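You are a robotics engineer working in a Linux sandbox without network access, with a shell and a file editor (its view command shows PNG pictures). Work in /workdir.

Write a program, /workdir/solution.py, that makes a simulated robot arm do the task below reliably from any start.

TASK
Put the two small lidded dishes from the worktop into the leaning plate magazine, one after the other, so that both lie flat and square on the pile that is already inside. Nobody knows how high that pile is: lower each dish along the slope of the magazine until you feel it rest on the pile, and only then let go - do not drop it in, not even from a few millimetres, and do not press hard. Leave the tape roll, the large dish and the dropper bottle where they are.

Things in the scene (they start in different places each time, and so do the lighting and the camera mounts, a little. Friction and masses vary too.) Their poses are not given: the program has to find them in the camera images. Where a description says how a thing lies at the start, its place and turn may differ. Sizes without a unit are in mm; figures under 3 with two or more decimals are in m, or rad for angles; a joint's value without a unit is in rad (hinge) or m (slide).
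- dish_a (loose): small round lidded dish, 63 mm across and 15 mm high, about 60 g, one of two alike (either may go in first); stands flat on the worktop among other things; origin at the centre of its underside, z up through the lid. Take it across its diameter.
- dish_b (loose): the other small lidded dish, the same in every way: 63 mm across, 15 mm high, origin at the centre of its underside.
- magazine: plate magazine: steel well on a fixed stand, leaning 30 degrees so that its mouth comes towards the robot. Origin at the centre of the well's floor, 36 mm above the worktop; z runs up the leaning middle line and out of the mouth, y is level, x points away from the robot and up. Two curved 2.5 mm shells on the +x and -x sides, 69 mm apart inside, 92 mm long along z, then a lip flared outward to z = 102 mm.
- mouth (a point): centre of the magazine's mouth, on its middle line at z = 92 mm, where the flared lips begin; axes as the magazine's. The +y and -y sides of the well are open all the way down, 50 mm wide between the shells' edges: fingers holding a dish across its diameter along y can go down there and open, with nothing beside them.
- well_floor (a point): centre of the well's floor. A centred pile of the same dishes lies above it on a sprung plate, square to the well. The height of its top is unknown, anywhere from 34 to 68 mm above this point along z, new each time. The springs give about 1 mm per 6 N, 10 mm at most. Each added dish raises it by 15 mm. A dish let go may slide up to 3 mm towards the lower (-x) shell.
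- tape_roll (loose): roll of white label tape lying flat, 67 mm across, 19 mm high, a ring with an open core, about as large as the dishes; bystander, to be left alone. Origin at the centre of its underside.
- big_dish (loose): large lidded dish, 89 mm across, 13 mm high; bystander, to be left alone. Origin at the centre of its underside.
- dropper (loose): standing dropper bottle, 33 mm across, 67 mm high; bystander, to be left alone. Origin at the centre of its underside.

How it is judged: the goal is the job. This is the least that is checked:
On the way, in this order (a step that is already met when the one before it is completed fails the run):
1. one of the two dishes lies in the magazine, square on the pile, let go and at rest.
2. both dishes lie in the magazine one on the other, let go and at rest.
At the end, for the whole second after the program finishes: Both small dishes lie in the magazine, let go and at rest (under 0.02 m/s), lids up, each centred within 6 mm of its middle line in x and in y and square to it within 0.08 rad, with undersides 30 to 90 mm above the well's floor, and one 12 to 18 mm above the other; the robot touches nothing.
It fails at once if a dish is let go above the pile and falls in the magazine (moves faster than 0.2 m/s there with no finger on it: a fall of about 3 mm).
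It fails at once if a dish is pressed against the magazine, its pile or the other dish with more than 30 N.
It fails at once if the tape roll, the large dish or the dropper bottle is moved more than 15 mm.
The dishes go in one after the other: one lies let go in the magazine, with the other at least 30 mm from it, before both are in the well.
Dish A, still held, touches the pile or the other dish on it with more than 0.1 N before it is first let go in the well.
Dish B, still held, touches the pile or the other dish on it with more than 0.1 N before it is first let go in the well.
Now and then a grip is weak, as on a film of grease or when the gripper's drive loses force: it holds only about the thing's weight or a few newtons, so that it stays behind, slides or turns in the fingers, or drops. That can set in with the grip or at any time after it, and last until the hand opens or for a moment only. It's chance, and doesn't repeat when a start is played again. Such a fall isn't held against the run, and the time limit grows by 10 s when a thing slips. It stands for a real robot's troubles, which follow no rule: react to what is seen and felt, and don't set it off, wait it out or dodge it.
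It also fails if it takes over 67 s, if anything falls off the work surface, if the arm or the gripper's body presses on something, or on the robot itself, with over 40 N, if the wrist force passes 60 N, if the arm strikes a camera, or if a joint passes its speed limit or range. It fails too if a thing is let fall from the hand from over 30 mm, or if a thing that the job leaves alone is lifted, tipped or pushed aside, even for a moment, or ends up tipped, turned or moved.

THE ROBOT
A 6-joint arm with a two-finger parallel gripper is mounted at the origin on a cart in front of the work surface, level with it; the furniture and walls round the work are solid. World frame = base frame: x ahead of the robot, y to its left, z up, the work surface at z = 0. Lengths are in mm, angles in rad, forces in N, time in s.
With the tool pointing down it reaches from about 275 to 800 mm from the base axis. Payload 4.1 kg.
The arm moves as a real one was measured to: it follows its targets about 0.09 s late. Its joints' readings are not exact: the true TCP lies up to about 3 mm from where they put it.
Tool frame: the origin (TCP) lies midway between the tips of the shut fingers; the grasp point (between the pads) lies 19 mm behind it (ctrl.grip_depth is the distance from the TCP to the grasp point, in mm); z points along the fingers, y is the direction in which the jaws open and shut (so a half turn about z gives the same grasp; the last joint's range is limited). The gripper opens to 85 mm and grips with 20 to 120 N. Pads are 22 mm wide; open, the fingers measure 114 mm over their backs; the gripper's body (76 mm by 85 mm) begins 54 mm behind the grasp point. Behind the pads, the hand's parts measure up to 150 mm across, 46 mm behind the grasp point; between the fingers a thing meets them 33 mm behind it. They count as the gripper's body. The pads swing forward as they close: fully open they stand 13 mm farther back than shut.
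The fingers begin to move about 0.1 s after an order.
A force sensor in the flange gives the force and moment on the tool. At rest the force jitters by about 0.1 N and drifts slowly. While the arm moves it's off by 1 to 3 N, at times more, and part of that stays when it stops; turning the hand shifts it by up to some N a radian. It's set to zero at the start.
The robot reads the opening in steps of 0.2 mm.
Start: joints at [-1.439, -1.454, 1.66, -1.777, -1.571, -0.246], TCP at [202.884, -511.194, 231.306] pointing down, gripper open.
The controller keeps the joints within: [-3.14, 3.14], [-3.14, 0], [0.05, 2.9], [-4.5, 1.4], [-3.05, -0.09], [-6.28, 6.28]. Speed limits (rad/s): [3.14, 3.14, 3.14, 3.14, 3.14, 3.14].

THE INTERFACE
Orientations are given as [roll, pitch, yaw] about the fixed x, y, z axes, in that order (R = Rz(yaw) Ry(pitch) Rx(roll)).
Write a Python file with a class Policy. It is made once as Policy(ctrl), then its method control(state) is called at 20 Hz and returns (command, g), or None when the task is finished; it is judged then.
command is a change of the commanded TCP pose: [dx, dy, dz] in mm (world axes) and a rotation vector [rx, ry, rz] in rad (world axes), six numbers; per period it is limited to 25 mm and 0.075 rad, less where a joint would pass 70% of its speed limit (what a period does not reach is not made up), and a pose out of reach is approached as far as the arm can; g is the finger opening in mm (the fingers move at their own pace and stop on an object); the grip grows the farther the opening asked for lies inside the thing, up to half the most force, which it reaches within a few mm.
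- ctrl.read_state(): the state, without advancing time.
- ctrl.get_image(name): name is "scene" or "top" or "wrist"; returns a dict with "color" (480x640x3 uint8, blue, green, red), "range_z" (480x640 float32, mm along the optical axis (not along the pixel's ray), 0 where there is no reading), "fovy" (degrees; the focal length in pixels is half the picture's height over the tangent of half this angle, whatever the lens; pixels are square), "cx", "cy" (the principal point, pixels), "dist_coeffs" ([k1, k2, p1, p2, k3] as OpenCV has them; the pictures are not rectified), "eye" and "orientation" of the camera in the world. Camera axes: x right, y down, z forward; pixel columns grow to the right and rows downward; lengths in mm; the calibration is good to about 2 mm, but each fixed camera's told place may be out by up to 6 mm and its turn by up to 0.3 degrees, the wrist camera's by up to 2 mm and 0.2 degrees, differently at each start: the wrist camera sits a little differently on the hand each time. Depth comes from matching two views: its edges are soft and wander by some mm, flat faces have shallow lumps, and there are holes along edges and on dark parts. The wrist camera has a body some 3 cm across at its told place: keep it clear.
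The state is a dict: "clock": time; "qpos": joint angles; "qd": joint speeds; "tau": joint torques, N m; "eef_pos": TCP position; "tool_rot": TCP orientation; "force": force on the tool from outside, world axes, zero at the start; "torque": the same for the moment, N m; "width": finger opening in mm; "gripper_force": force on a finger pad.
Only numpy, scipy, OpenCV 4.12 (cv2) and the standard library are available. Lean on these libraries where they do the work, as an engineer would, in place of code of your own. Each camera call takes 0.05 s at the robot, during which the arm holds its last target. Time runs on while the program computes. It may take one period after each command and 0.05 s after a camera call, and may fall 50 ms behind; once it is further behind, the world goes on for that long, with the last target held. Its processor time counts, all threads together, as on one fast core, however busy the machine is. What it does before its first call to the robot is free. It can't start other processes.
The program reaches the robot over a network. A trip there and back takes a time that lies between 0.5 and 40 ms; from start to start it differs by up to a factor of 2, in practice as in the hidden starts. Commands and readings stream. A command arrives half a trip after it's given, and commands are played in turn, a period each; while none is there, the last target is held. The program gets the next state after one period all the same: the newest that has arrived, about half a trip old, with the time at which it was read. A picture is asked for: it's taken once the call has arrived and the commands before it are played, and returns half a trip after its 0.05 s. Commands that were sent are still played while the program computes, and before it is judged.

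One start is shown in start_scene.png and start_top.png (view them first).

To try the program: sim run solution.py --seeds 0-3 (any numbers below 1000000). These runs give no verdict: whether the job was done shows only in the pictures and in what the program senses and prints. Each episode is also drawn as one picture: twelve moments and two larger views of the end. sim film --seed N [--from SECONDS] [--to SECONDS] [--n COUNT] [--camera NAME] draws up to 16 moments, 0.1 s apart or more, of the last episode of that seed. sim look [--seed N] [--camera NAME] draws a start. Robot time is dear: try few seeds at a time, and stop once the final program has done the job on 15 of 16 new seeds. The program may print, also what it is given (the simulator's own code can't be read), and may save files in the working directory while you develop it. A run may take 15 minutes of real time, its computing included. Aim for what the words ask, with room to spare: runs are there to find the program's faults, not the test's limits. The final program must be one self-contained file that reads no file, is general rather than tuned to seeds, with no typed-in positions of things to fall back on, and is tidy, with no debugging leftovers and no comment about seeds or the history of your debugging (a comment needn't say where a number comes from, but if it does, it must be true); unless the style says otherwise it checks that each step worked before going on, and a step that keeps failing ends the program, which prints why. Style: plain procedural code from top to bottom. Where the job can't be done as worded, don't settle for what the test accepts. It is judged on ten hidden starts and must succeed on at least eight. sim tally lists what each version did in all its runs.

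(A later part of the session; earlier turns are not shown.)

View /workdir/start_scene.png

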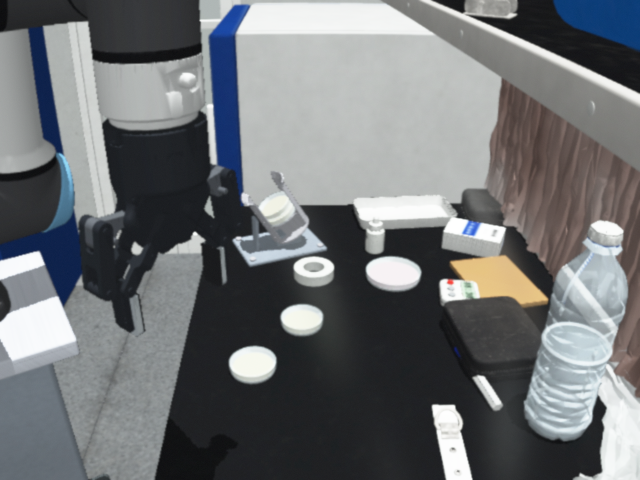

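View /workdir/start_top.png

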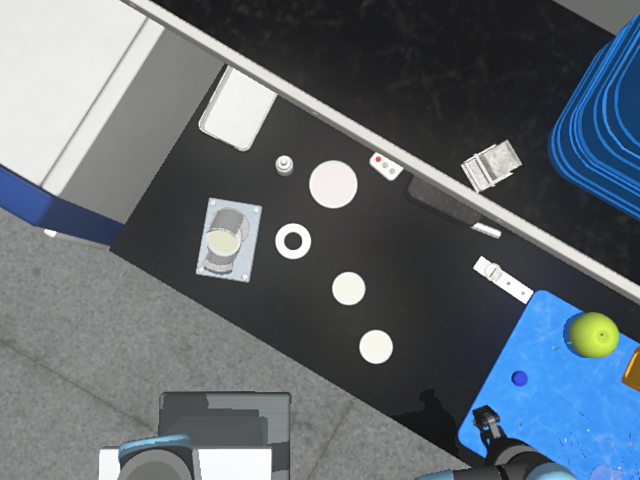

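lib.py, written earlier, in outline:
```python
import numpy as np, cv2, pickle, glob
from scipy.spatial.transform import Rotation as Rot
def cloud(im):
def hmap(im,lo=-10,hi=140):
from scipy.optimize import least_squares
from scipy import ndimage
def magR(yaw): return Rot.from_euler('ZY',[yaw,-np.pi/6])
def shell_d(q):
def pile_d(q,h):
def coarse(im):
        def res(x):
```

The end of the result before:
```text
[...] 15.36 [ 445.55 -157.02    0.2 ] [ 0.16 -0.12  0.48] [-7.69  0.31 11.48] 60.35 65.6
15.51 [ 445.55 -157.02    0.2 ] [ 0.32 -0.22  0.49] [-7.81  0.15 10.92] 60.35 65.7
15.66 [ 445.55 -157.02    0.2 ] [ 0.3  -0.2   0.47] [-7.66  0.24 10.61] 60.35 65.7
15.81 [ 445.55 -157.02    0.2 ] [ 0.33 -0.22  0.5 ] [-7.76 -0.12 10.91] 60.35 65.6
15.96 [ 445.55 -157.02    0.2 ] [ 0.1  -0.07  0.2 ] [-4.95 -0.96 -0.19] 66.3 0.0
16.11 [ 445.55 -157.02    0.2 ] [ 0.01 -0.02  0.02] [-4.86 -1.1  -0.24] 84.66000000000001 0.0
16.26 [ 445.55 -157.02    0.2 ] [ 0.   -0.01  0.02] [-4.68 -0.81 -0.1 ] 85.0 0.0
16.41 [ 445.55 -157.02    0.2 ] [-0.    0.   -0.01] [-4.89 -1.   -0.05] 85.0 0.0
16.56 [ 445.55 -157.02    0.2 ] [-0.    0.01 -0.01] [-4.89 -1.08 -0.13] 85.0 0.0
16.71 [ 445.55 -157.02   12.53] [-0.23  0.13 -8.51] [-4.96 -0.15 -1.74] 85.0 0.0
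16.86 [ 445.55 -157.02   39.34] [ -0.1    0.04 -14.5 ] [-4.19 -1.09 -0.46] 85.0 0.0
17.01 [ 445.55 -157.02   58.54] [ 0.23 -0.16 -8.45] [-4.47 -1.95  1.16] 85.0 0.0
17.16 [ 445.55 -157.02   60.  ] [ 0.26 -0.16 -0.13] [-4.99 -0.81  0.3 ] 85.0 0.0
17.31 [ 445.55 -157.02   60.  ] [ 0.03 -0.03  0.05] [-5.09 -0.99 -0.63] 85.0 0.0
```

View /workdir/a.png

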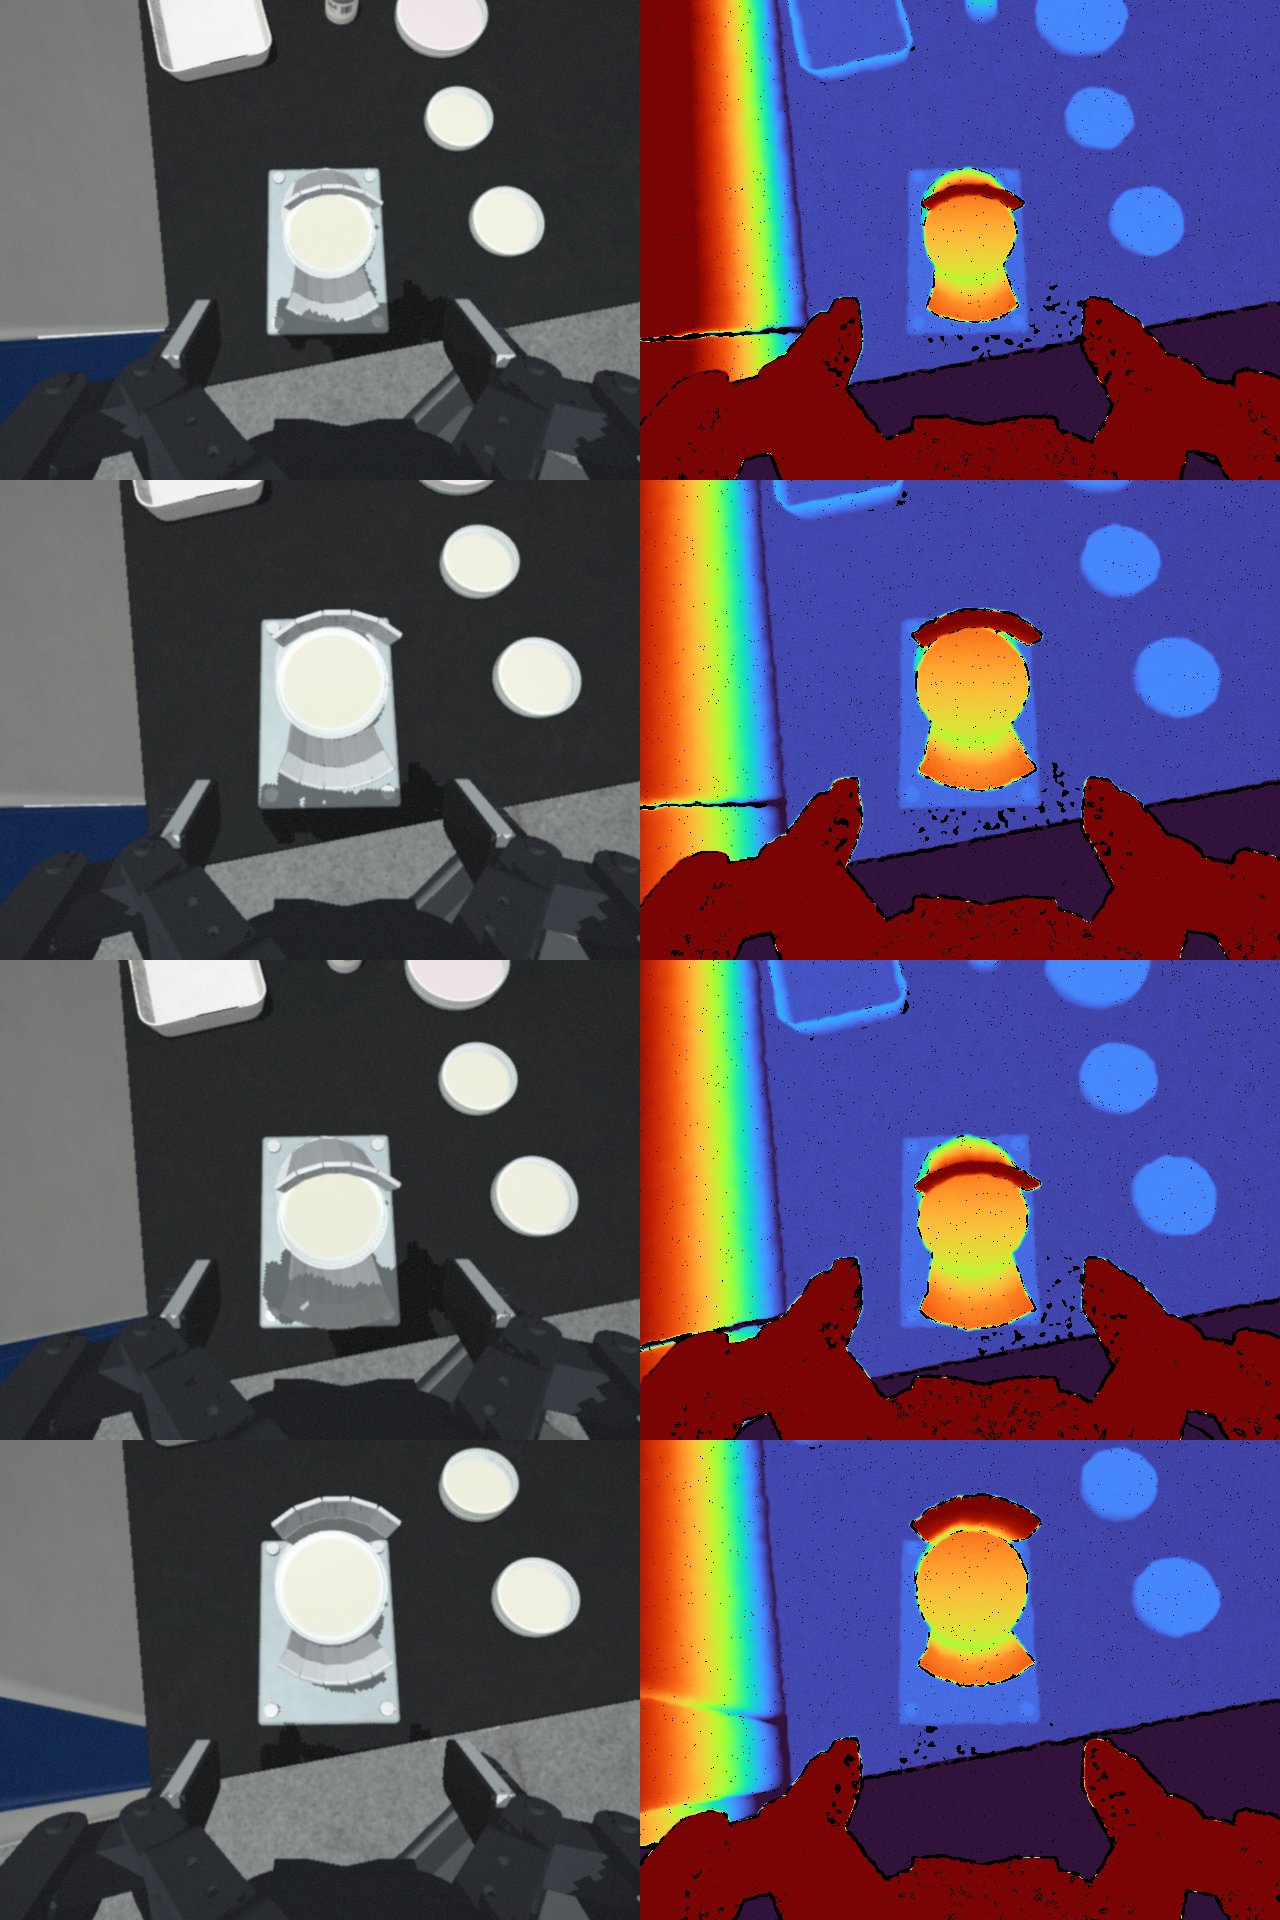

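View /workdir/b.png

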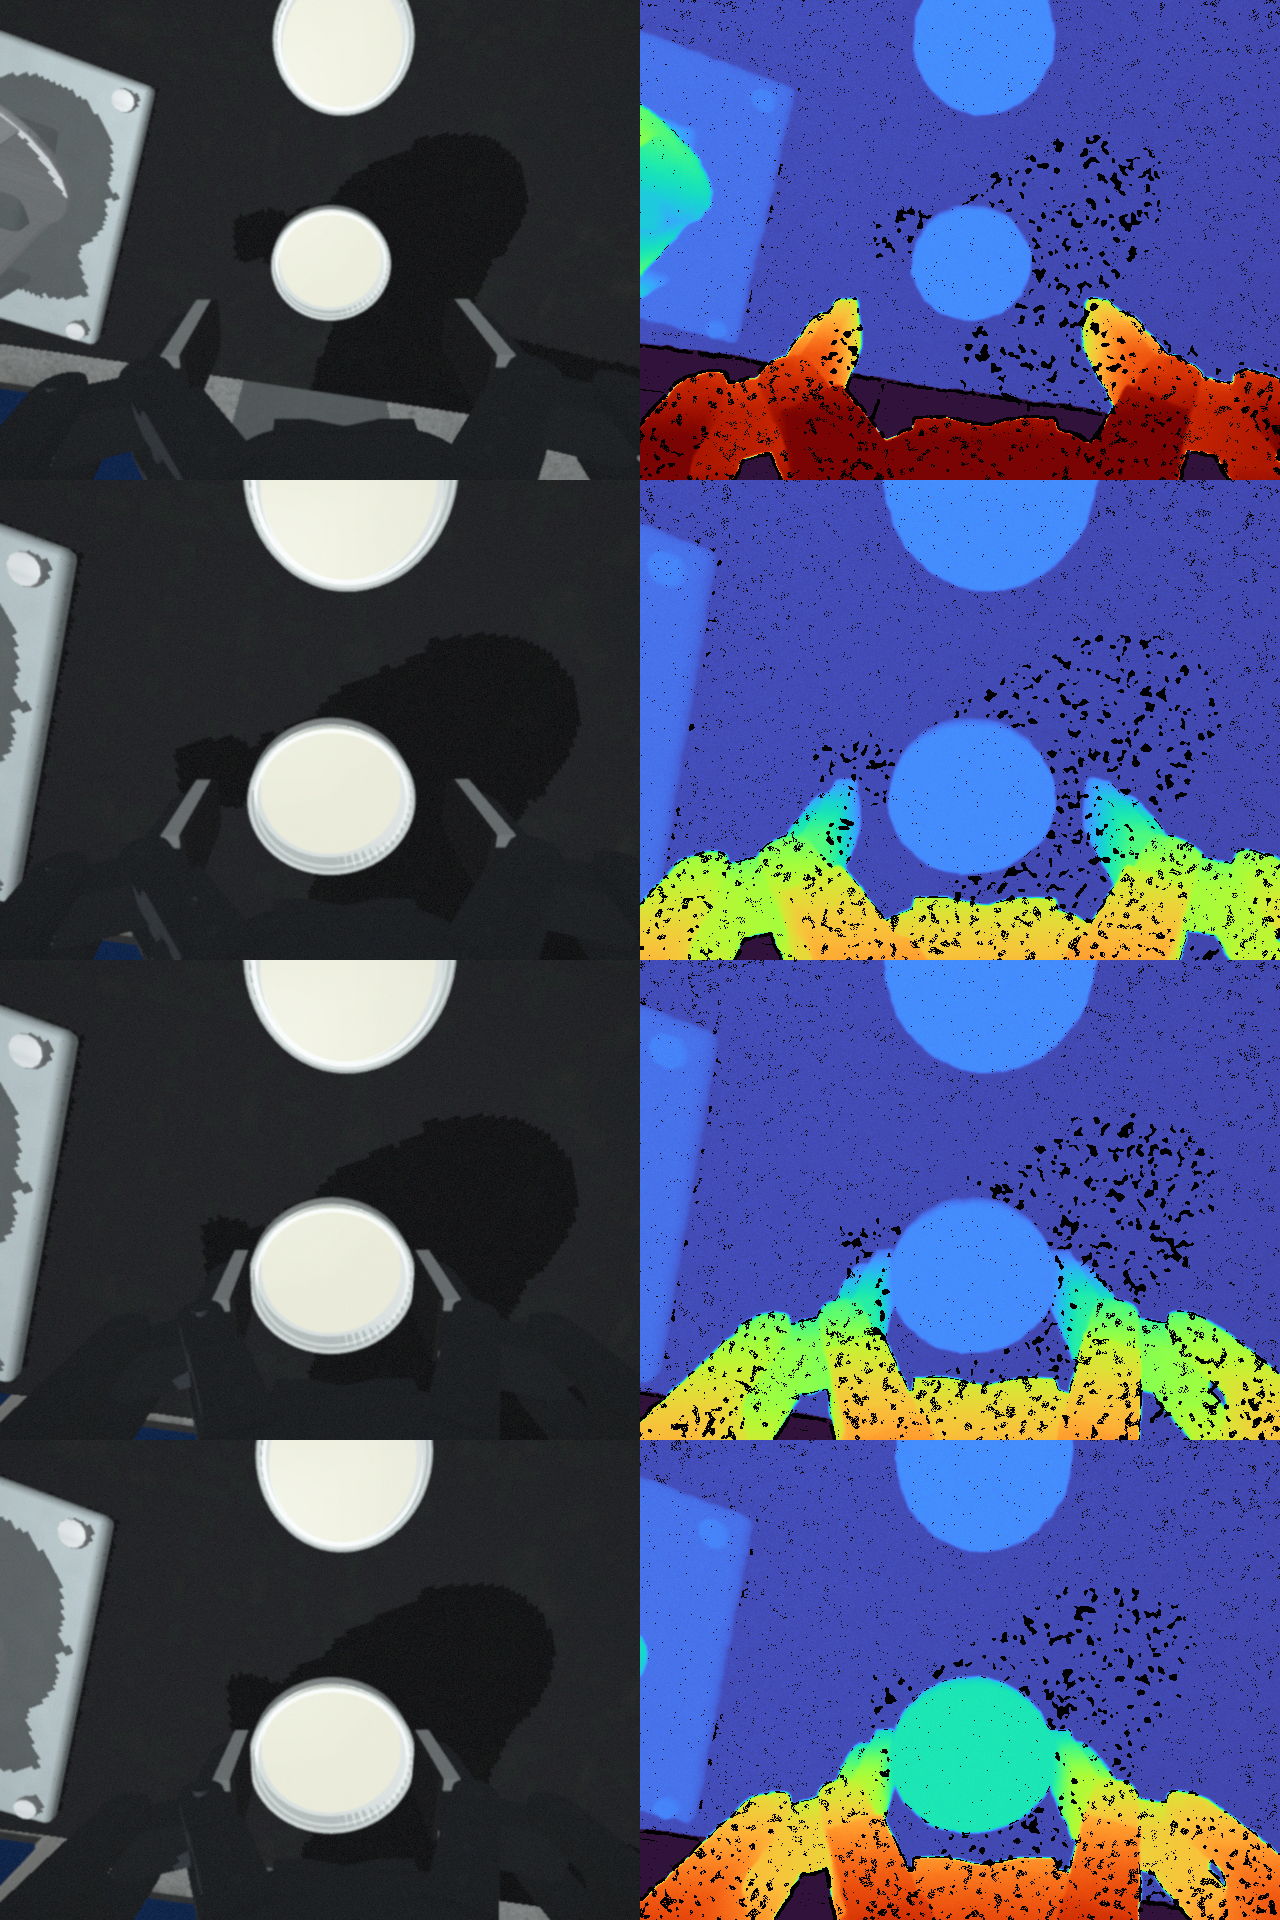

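```bash
cd /workdir; cat > t.py <<'E'
from lib import *
np.set_printoptions(precision=2,suppress=True)
x,I,L=pickle.load(open('d/ex.pkl','rb'))
def lid(P,c,n):
    for r,t in ((20,8),(24,1.5)):
        d=P-c;h=d@n;p=P[(abs(h)<t)&(np.linalg.norm(d-h[...,None]*n,axis=-1)<r)]
        c=p.mean(0);v=np.linalg.svd(p-c,full_matrices=False)[2][2];n=v*np.sign(v@n)
    sd=((p-c)@n).std()
    d=P-c;m=((abs(d@n)<1.5)&(np.linalg.norm(d,axis=-1)<42)).astype('u1')
    m=cv2.morphologyEx(m,cv2.MORPH_CLOSE,np.ones((3,3)));m=cv2.morphologyEx(m,cv2.MORPH_OPEN,cv2.getStructuringElement(2,(21,21)))
    C=max(cv2.findContours(m,0,1)[0],key=cv2.contourArea)[:,0];e=P[C[:,1],C[:,0]]-c;e=e[abs(e@n)<3]
    B=np.linalg.svd(n[None])[2][1:];e=e@B.T
    s=least_squares(lambda x:np.linalg.norm(e-x[:2],axis=1)-x[2],[0,0,31],loss='soft_l1',f_scale=.5)
    return c+s.x[:2]@B,n,s.x[2],s.fun.std(),sd
M=magR(x[2]);o=np.r_[x[:2],36];print(x)
for im,s in I[:4]:
    P=cloud(im);c,n,r,e,sd=lid(P,o+M.apply([0,0,x[3]]),M.apply([0,0,1]))
    t=P[(abs(P[...,2])<4)&(np.linalg.norm(P-o,axis=-1)<170)&(im['color'].max(-1)<70)];tz=np.median(t[:,2])
    print(c,np.degrees([np.arctan2(-n[1],-n[0]),np.arccos(n[2])]),np.array([r,e,sd]),'table',tz,np.linalg.lstsq(np.c_[t[:,:2]-o[:2],np.ones(len(t))],t[:,2],rcond=None)[0]*[57,57,1])
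    q=M.inv().apply(P.reshape(-1,3)-o);ok=cv2.erode((im['range_z']>0).astype('u1'),np.ones((3,3))).ravel()>0
    p=P.reshape(-1,3)[ok&(np.hypot(q[:,0],q[:,1])<50)&(q[:,2]>25)&(q[:,2]<110)][::4]
    def res(x):
        q=magR(x[2]).inv().apply(p-[x[0],x[1],x[4]]); return np.minimum(abs(shell_d(q)-1.25),abs(pile_d(q,x[3])))
    S=least_squares(res,np.r_[x,36],loss='soft_l1',f_scale=.5,x_scale=[1,1,.03,1,1]);y=S.x
    print('   fit',y,np.degrees(y[2]),y[[0,1,4]]+magR(y[2]).apply([0,0,y[3]]),np.mean(S.fun<1))
    q=magR(np.arctan2(-n[1],-n[0])).inv().apply(p-c);q[:,2]+=(c[2]-tz-36)/.866
img=np.zeros((700,1100,3),'u1')
for a in q: cv2.circle(img,(int(550+10*np.sign(a[0])*np.hypot(a[0],a[1])),int(1100-10*a[2])),1,(255,255,255))
for v in (-34.5,34.5): cv2.line(img,(int(550+10*v),0),(int(550+10*v),700),(0,0,255))
for v in (92,102): cv2.line(img,(0,1100-10*v),(1100,1100-10*v),(0,0,255))
for im,s in I[4:]:
    R=Rot.from_euler('xyz',s['tool_rot']);P=cloud(im);z=41 if abs(s['eef_pos'][2]-25)<1 else 16
    c,n,r,e,sd=lid(P,np.array([445,-157,z]),np.array([0,0,1.]))
    print(c,n*57,np.array([r,e,sd]),R.inv().apply(c-s['eef_pos']),np.median(P[...,2][abs(P[...,2])<4]))
im,s=I[7];q=Rot.from_euler('xyz',s['tool_rot']).inv().apply(cloud(im)[im['range_z']>0]-s['eef_pos'])
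im2=np.zeros((700,1100,3),'u1');q=q[abs(q[:,0])<45]
for a in q: cv2.circle(im2,(int(550+6*a[1]),int(600+6*a[2])),0,(255,255,255))
for v in range(0,100,10): cv2.line(im2,(0,600-6*v),(1100,600-6*v),(0,0,255))
cv2.imwrite('a.png',np.vstack([img,im2]))
for l in L:
  if 9.8<l['clock']<10.3 or 15.2<l['clock']<16.2: print(round(l['clock'],2),l['cmd'][2],l['eef_pos'][2].round(2),l['force'],l['torque'],l['width'],l['gripper_force'])
E
python3 t.py
```

View /workdir/a.png

```text
[555.61 -31.8   -0.7   67.44]
[523.89 -10.16  89.97] [-39.07  30.18] [29.26  0.89  0.62] table 1.0599796954304566 [0.07 0.13 1.05]
   fit [549.95 -29.08  -0.69  62.12  36.83] -39.38648494161945 [525.94  -9.37  90.63] 0.8095969289827255
[524.89 -10.59  90.44] [-39.04  29.97] [30.13  0.44  0.6 ] table 0.9607311108326826 [0.05 0.12 0.96]
   fit [549.05 -30.15  -0.68  62.91  35.75] -38.78809401791453 [524.53 -10.44  90.23] 0.8897357723577236
[523.12  -9.93  89.43] [-38.86  30.01] [29.16  0.91  0.6 ] table 1.035466713142398 [0.06 0.11 1.03]
   fit [549.94 -31.05  -0.67  61.18  38.53] -38.654613313140636 [526.06 -11.95  91.51] 0.8446064873019864
[524.85 -10.21  90.28] [-38.81  29.9 ] [29.95  0.4   0.62] table 0.8785193104213249 [0.05 0.13 0.86]
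   fit [549.38 -30.15  -0.68  62.98  35.75] -38.77493995587931 [524.83 -10.43  90.29] 0.8764207980652963
[ 444.16 -156.66   16.76] [-0.07 -0.26 57.  ] [30.47  0.44  0.57] [-2.59  2.54 43.21] 1.8135486305973245
[ 444.1  -156.81   16.66] [-0.22 -0.22 57.  ] [30.72  0.46  0.54] [ -1.43   0.28 -16.66] 1.9002162391994233
[ 444.49 -157.39   16.59] [-0.17 -0.21 57.  ] [30.75  0.43  0.55] [ -1.36   0.58 -15.99] 1.8168716529420976
[ 444.03 -157.16   40.81] [-0.24 -0.21 57.  ] [30.7   0.48  0.55] [ -1.36   0.65 -15.84] 1.875577297279193
[ 444.25 -156.81   16.74] [-0.15 -0.23 57.  ] [30.45  0.49  0.58] [-1.33  0.23 43.29] 1.8174085181775013
9.85 0.0 -0.0 [-4.5  -1.13 -0.14] [-0.05  0.16  0.03] 85.0 0.0
9.9 0.0 0.01 [-4.8  -1.04 -0.44] [-0.03  0.17  0.03] 79.39 0.0
9.95 0.0 0.02 [-4.64 -1.2  -0.14] [-0.05  0.16  0.03] 72.76 0.0
10.0 0.0 0.01 [-4.58 -1.35 -0.31] [-0.05  0.16  0.04] 65.79 0.0
10.05 0.0 0.48 [-8.55  2.33 20.39] [0.85 1.31 0.03] 60.690000000000005 62.45023012161255
10.1 0.0 0.59 [-7.2   0.78 12.98] [0.46 0.84 0.04] 60.52 61.59627556800842
10.15 0.0 0.6 [-6.89  0.82 12.49] [0.44 0.78 0.03] 60.52 61.65931463241577
10.2 0.0 0.59 [-6.9   0.68 12.56] [0.44 0.76 0.03] 60.52 61.67306900024414
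10.25 0.0 0.62 [-7.09  0.81 12.78] [0.42 0.77 0.03] 60.52 61.67996406555176
15.21 1.0000000000000213 1.59 [-5.17 -1.34 -0.44] [-0.05  0.15  0.04] 60.35 64.73928093910217
15.26 0.6000000000000213 1.19 [-5.12 -1.28 -0.5 ] [-0.03  0.18  0.04] 60.35 64.73938465118408
15.31 0.20000000000002127 0.79 [-6.57  0.19  6.33] [0.18 0.59 0.01] 60.35 65.33428430557251
15.36 0.20000000000002127 0.68 [-7.69  0.31 11.48] [0.49 0.94 0.03] 60.35 65.6385326385498
15.41 0.20000000000002127 0.67 [-7.85  0.26 11.93] [0.51 0.93 0.03] 60.35 65.72874069213867
15.46 0.20000000000002127 0.69 [-7.62  0.45 11.56] [0.47 0.9  0.03] 60.35 65.68975567817688
15.51 0.20000000000002127 0.69 [-7.81  0.15 10.92] [0.46 0.88 0.01] 60.35 65.66498279571533
15.56 0.20000000000002127 0.68 [-7.91  0.02 11.09] [0.46 0.88 0.04] 60.35 65.65733313560486
15.61 0.20000000000002127 0.68 [-8.01  0.13 10.8 ] [0.46 0.88 0.03] 60.35 65.65173625946045
15.66 0.20000000000002127 0.67 [-7.66  0.24 10.61] [0.46 0.87 0.03] 60.35 65.65037727355957
15.71 0.20000000000002127 0.69 [-7.64  0.42 11.  ] [0.46 0.88 0.03] 60.35 65.64913988113403
15.76 0.20000000000002127 0.67 [-7.48  0.26 11.05] [0.44 0.88 0.02] 60.35 65.64917206764221
15.81 0.20000000000002127 0.7 [-7.76 -0.12 10.91] [0.46 0.87 0.04] 60.35 65.64915060997009
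15.86 0.20000000000002127 0.68 [-7.78  0.17 10.87] [0.46 0.89 0.02] 60.35 65.64883947372437
15.91 0.20000000000002127 0.68 [-7.85  0.5  10.86] [0.44 0.88 0.03] 60.35 65.64894318580627
15.96 0.20000000000002127 0.4 [-4.95 -0.96 -0.19] [-0.03  0.18  0.03] 66.3 0.0
16.01 0.20000000000002127 0.26 [-4.86 -0.85 -0.02] [-0.05  0.17  0.03] 73.1 0.0
16.06 0.20000000000002127 0.23 [-4.58 -1.07 -0.21] [-0.02  0.18  0.04] 79.9 0.0
16.11 0.20000000000002127 0.22 [-4.86 -1.1  -0.24] [-0.04  0.15  0.03] 84.66000000000001 0.0
16.16 0.20000000000002127 0.21 [-4.75 -0.74 -0.19] [-0.02  0.16  0.02] 85.0 0.0
```

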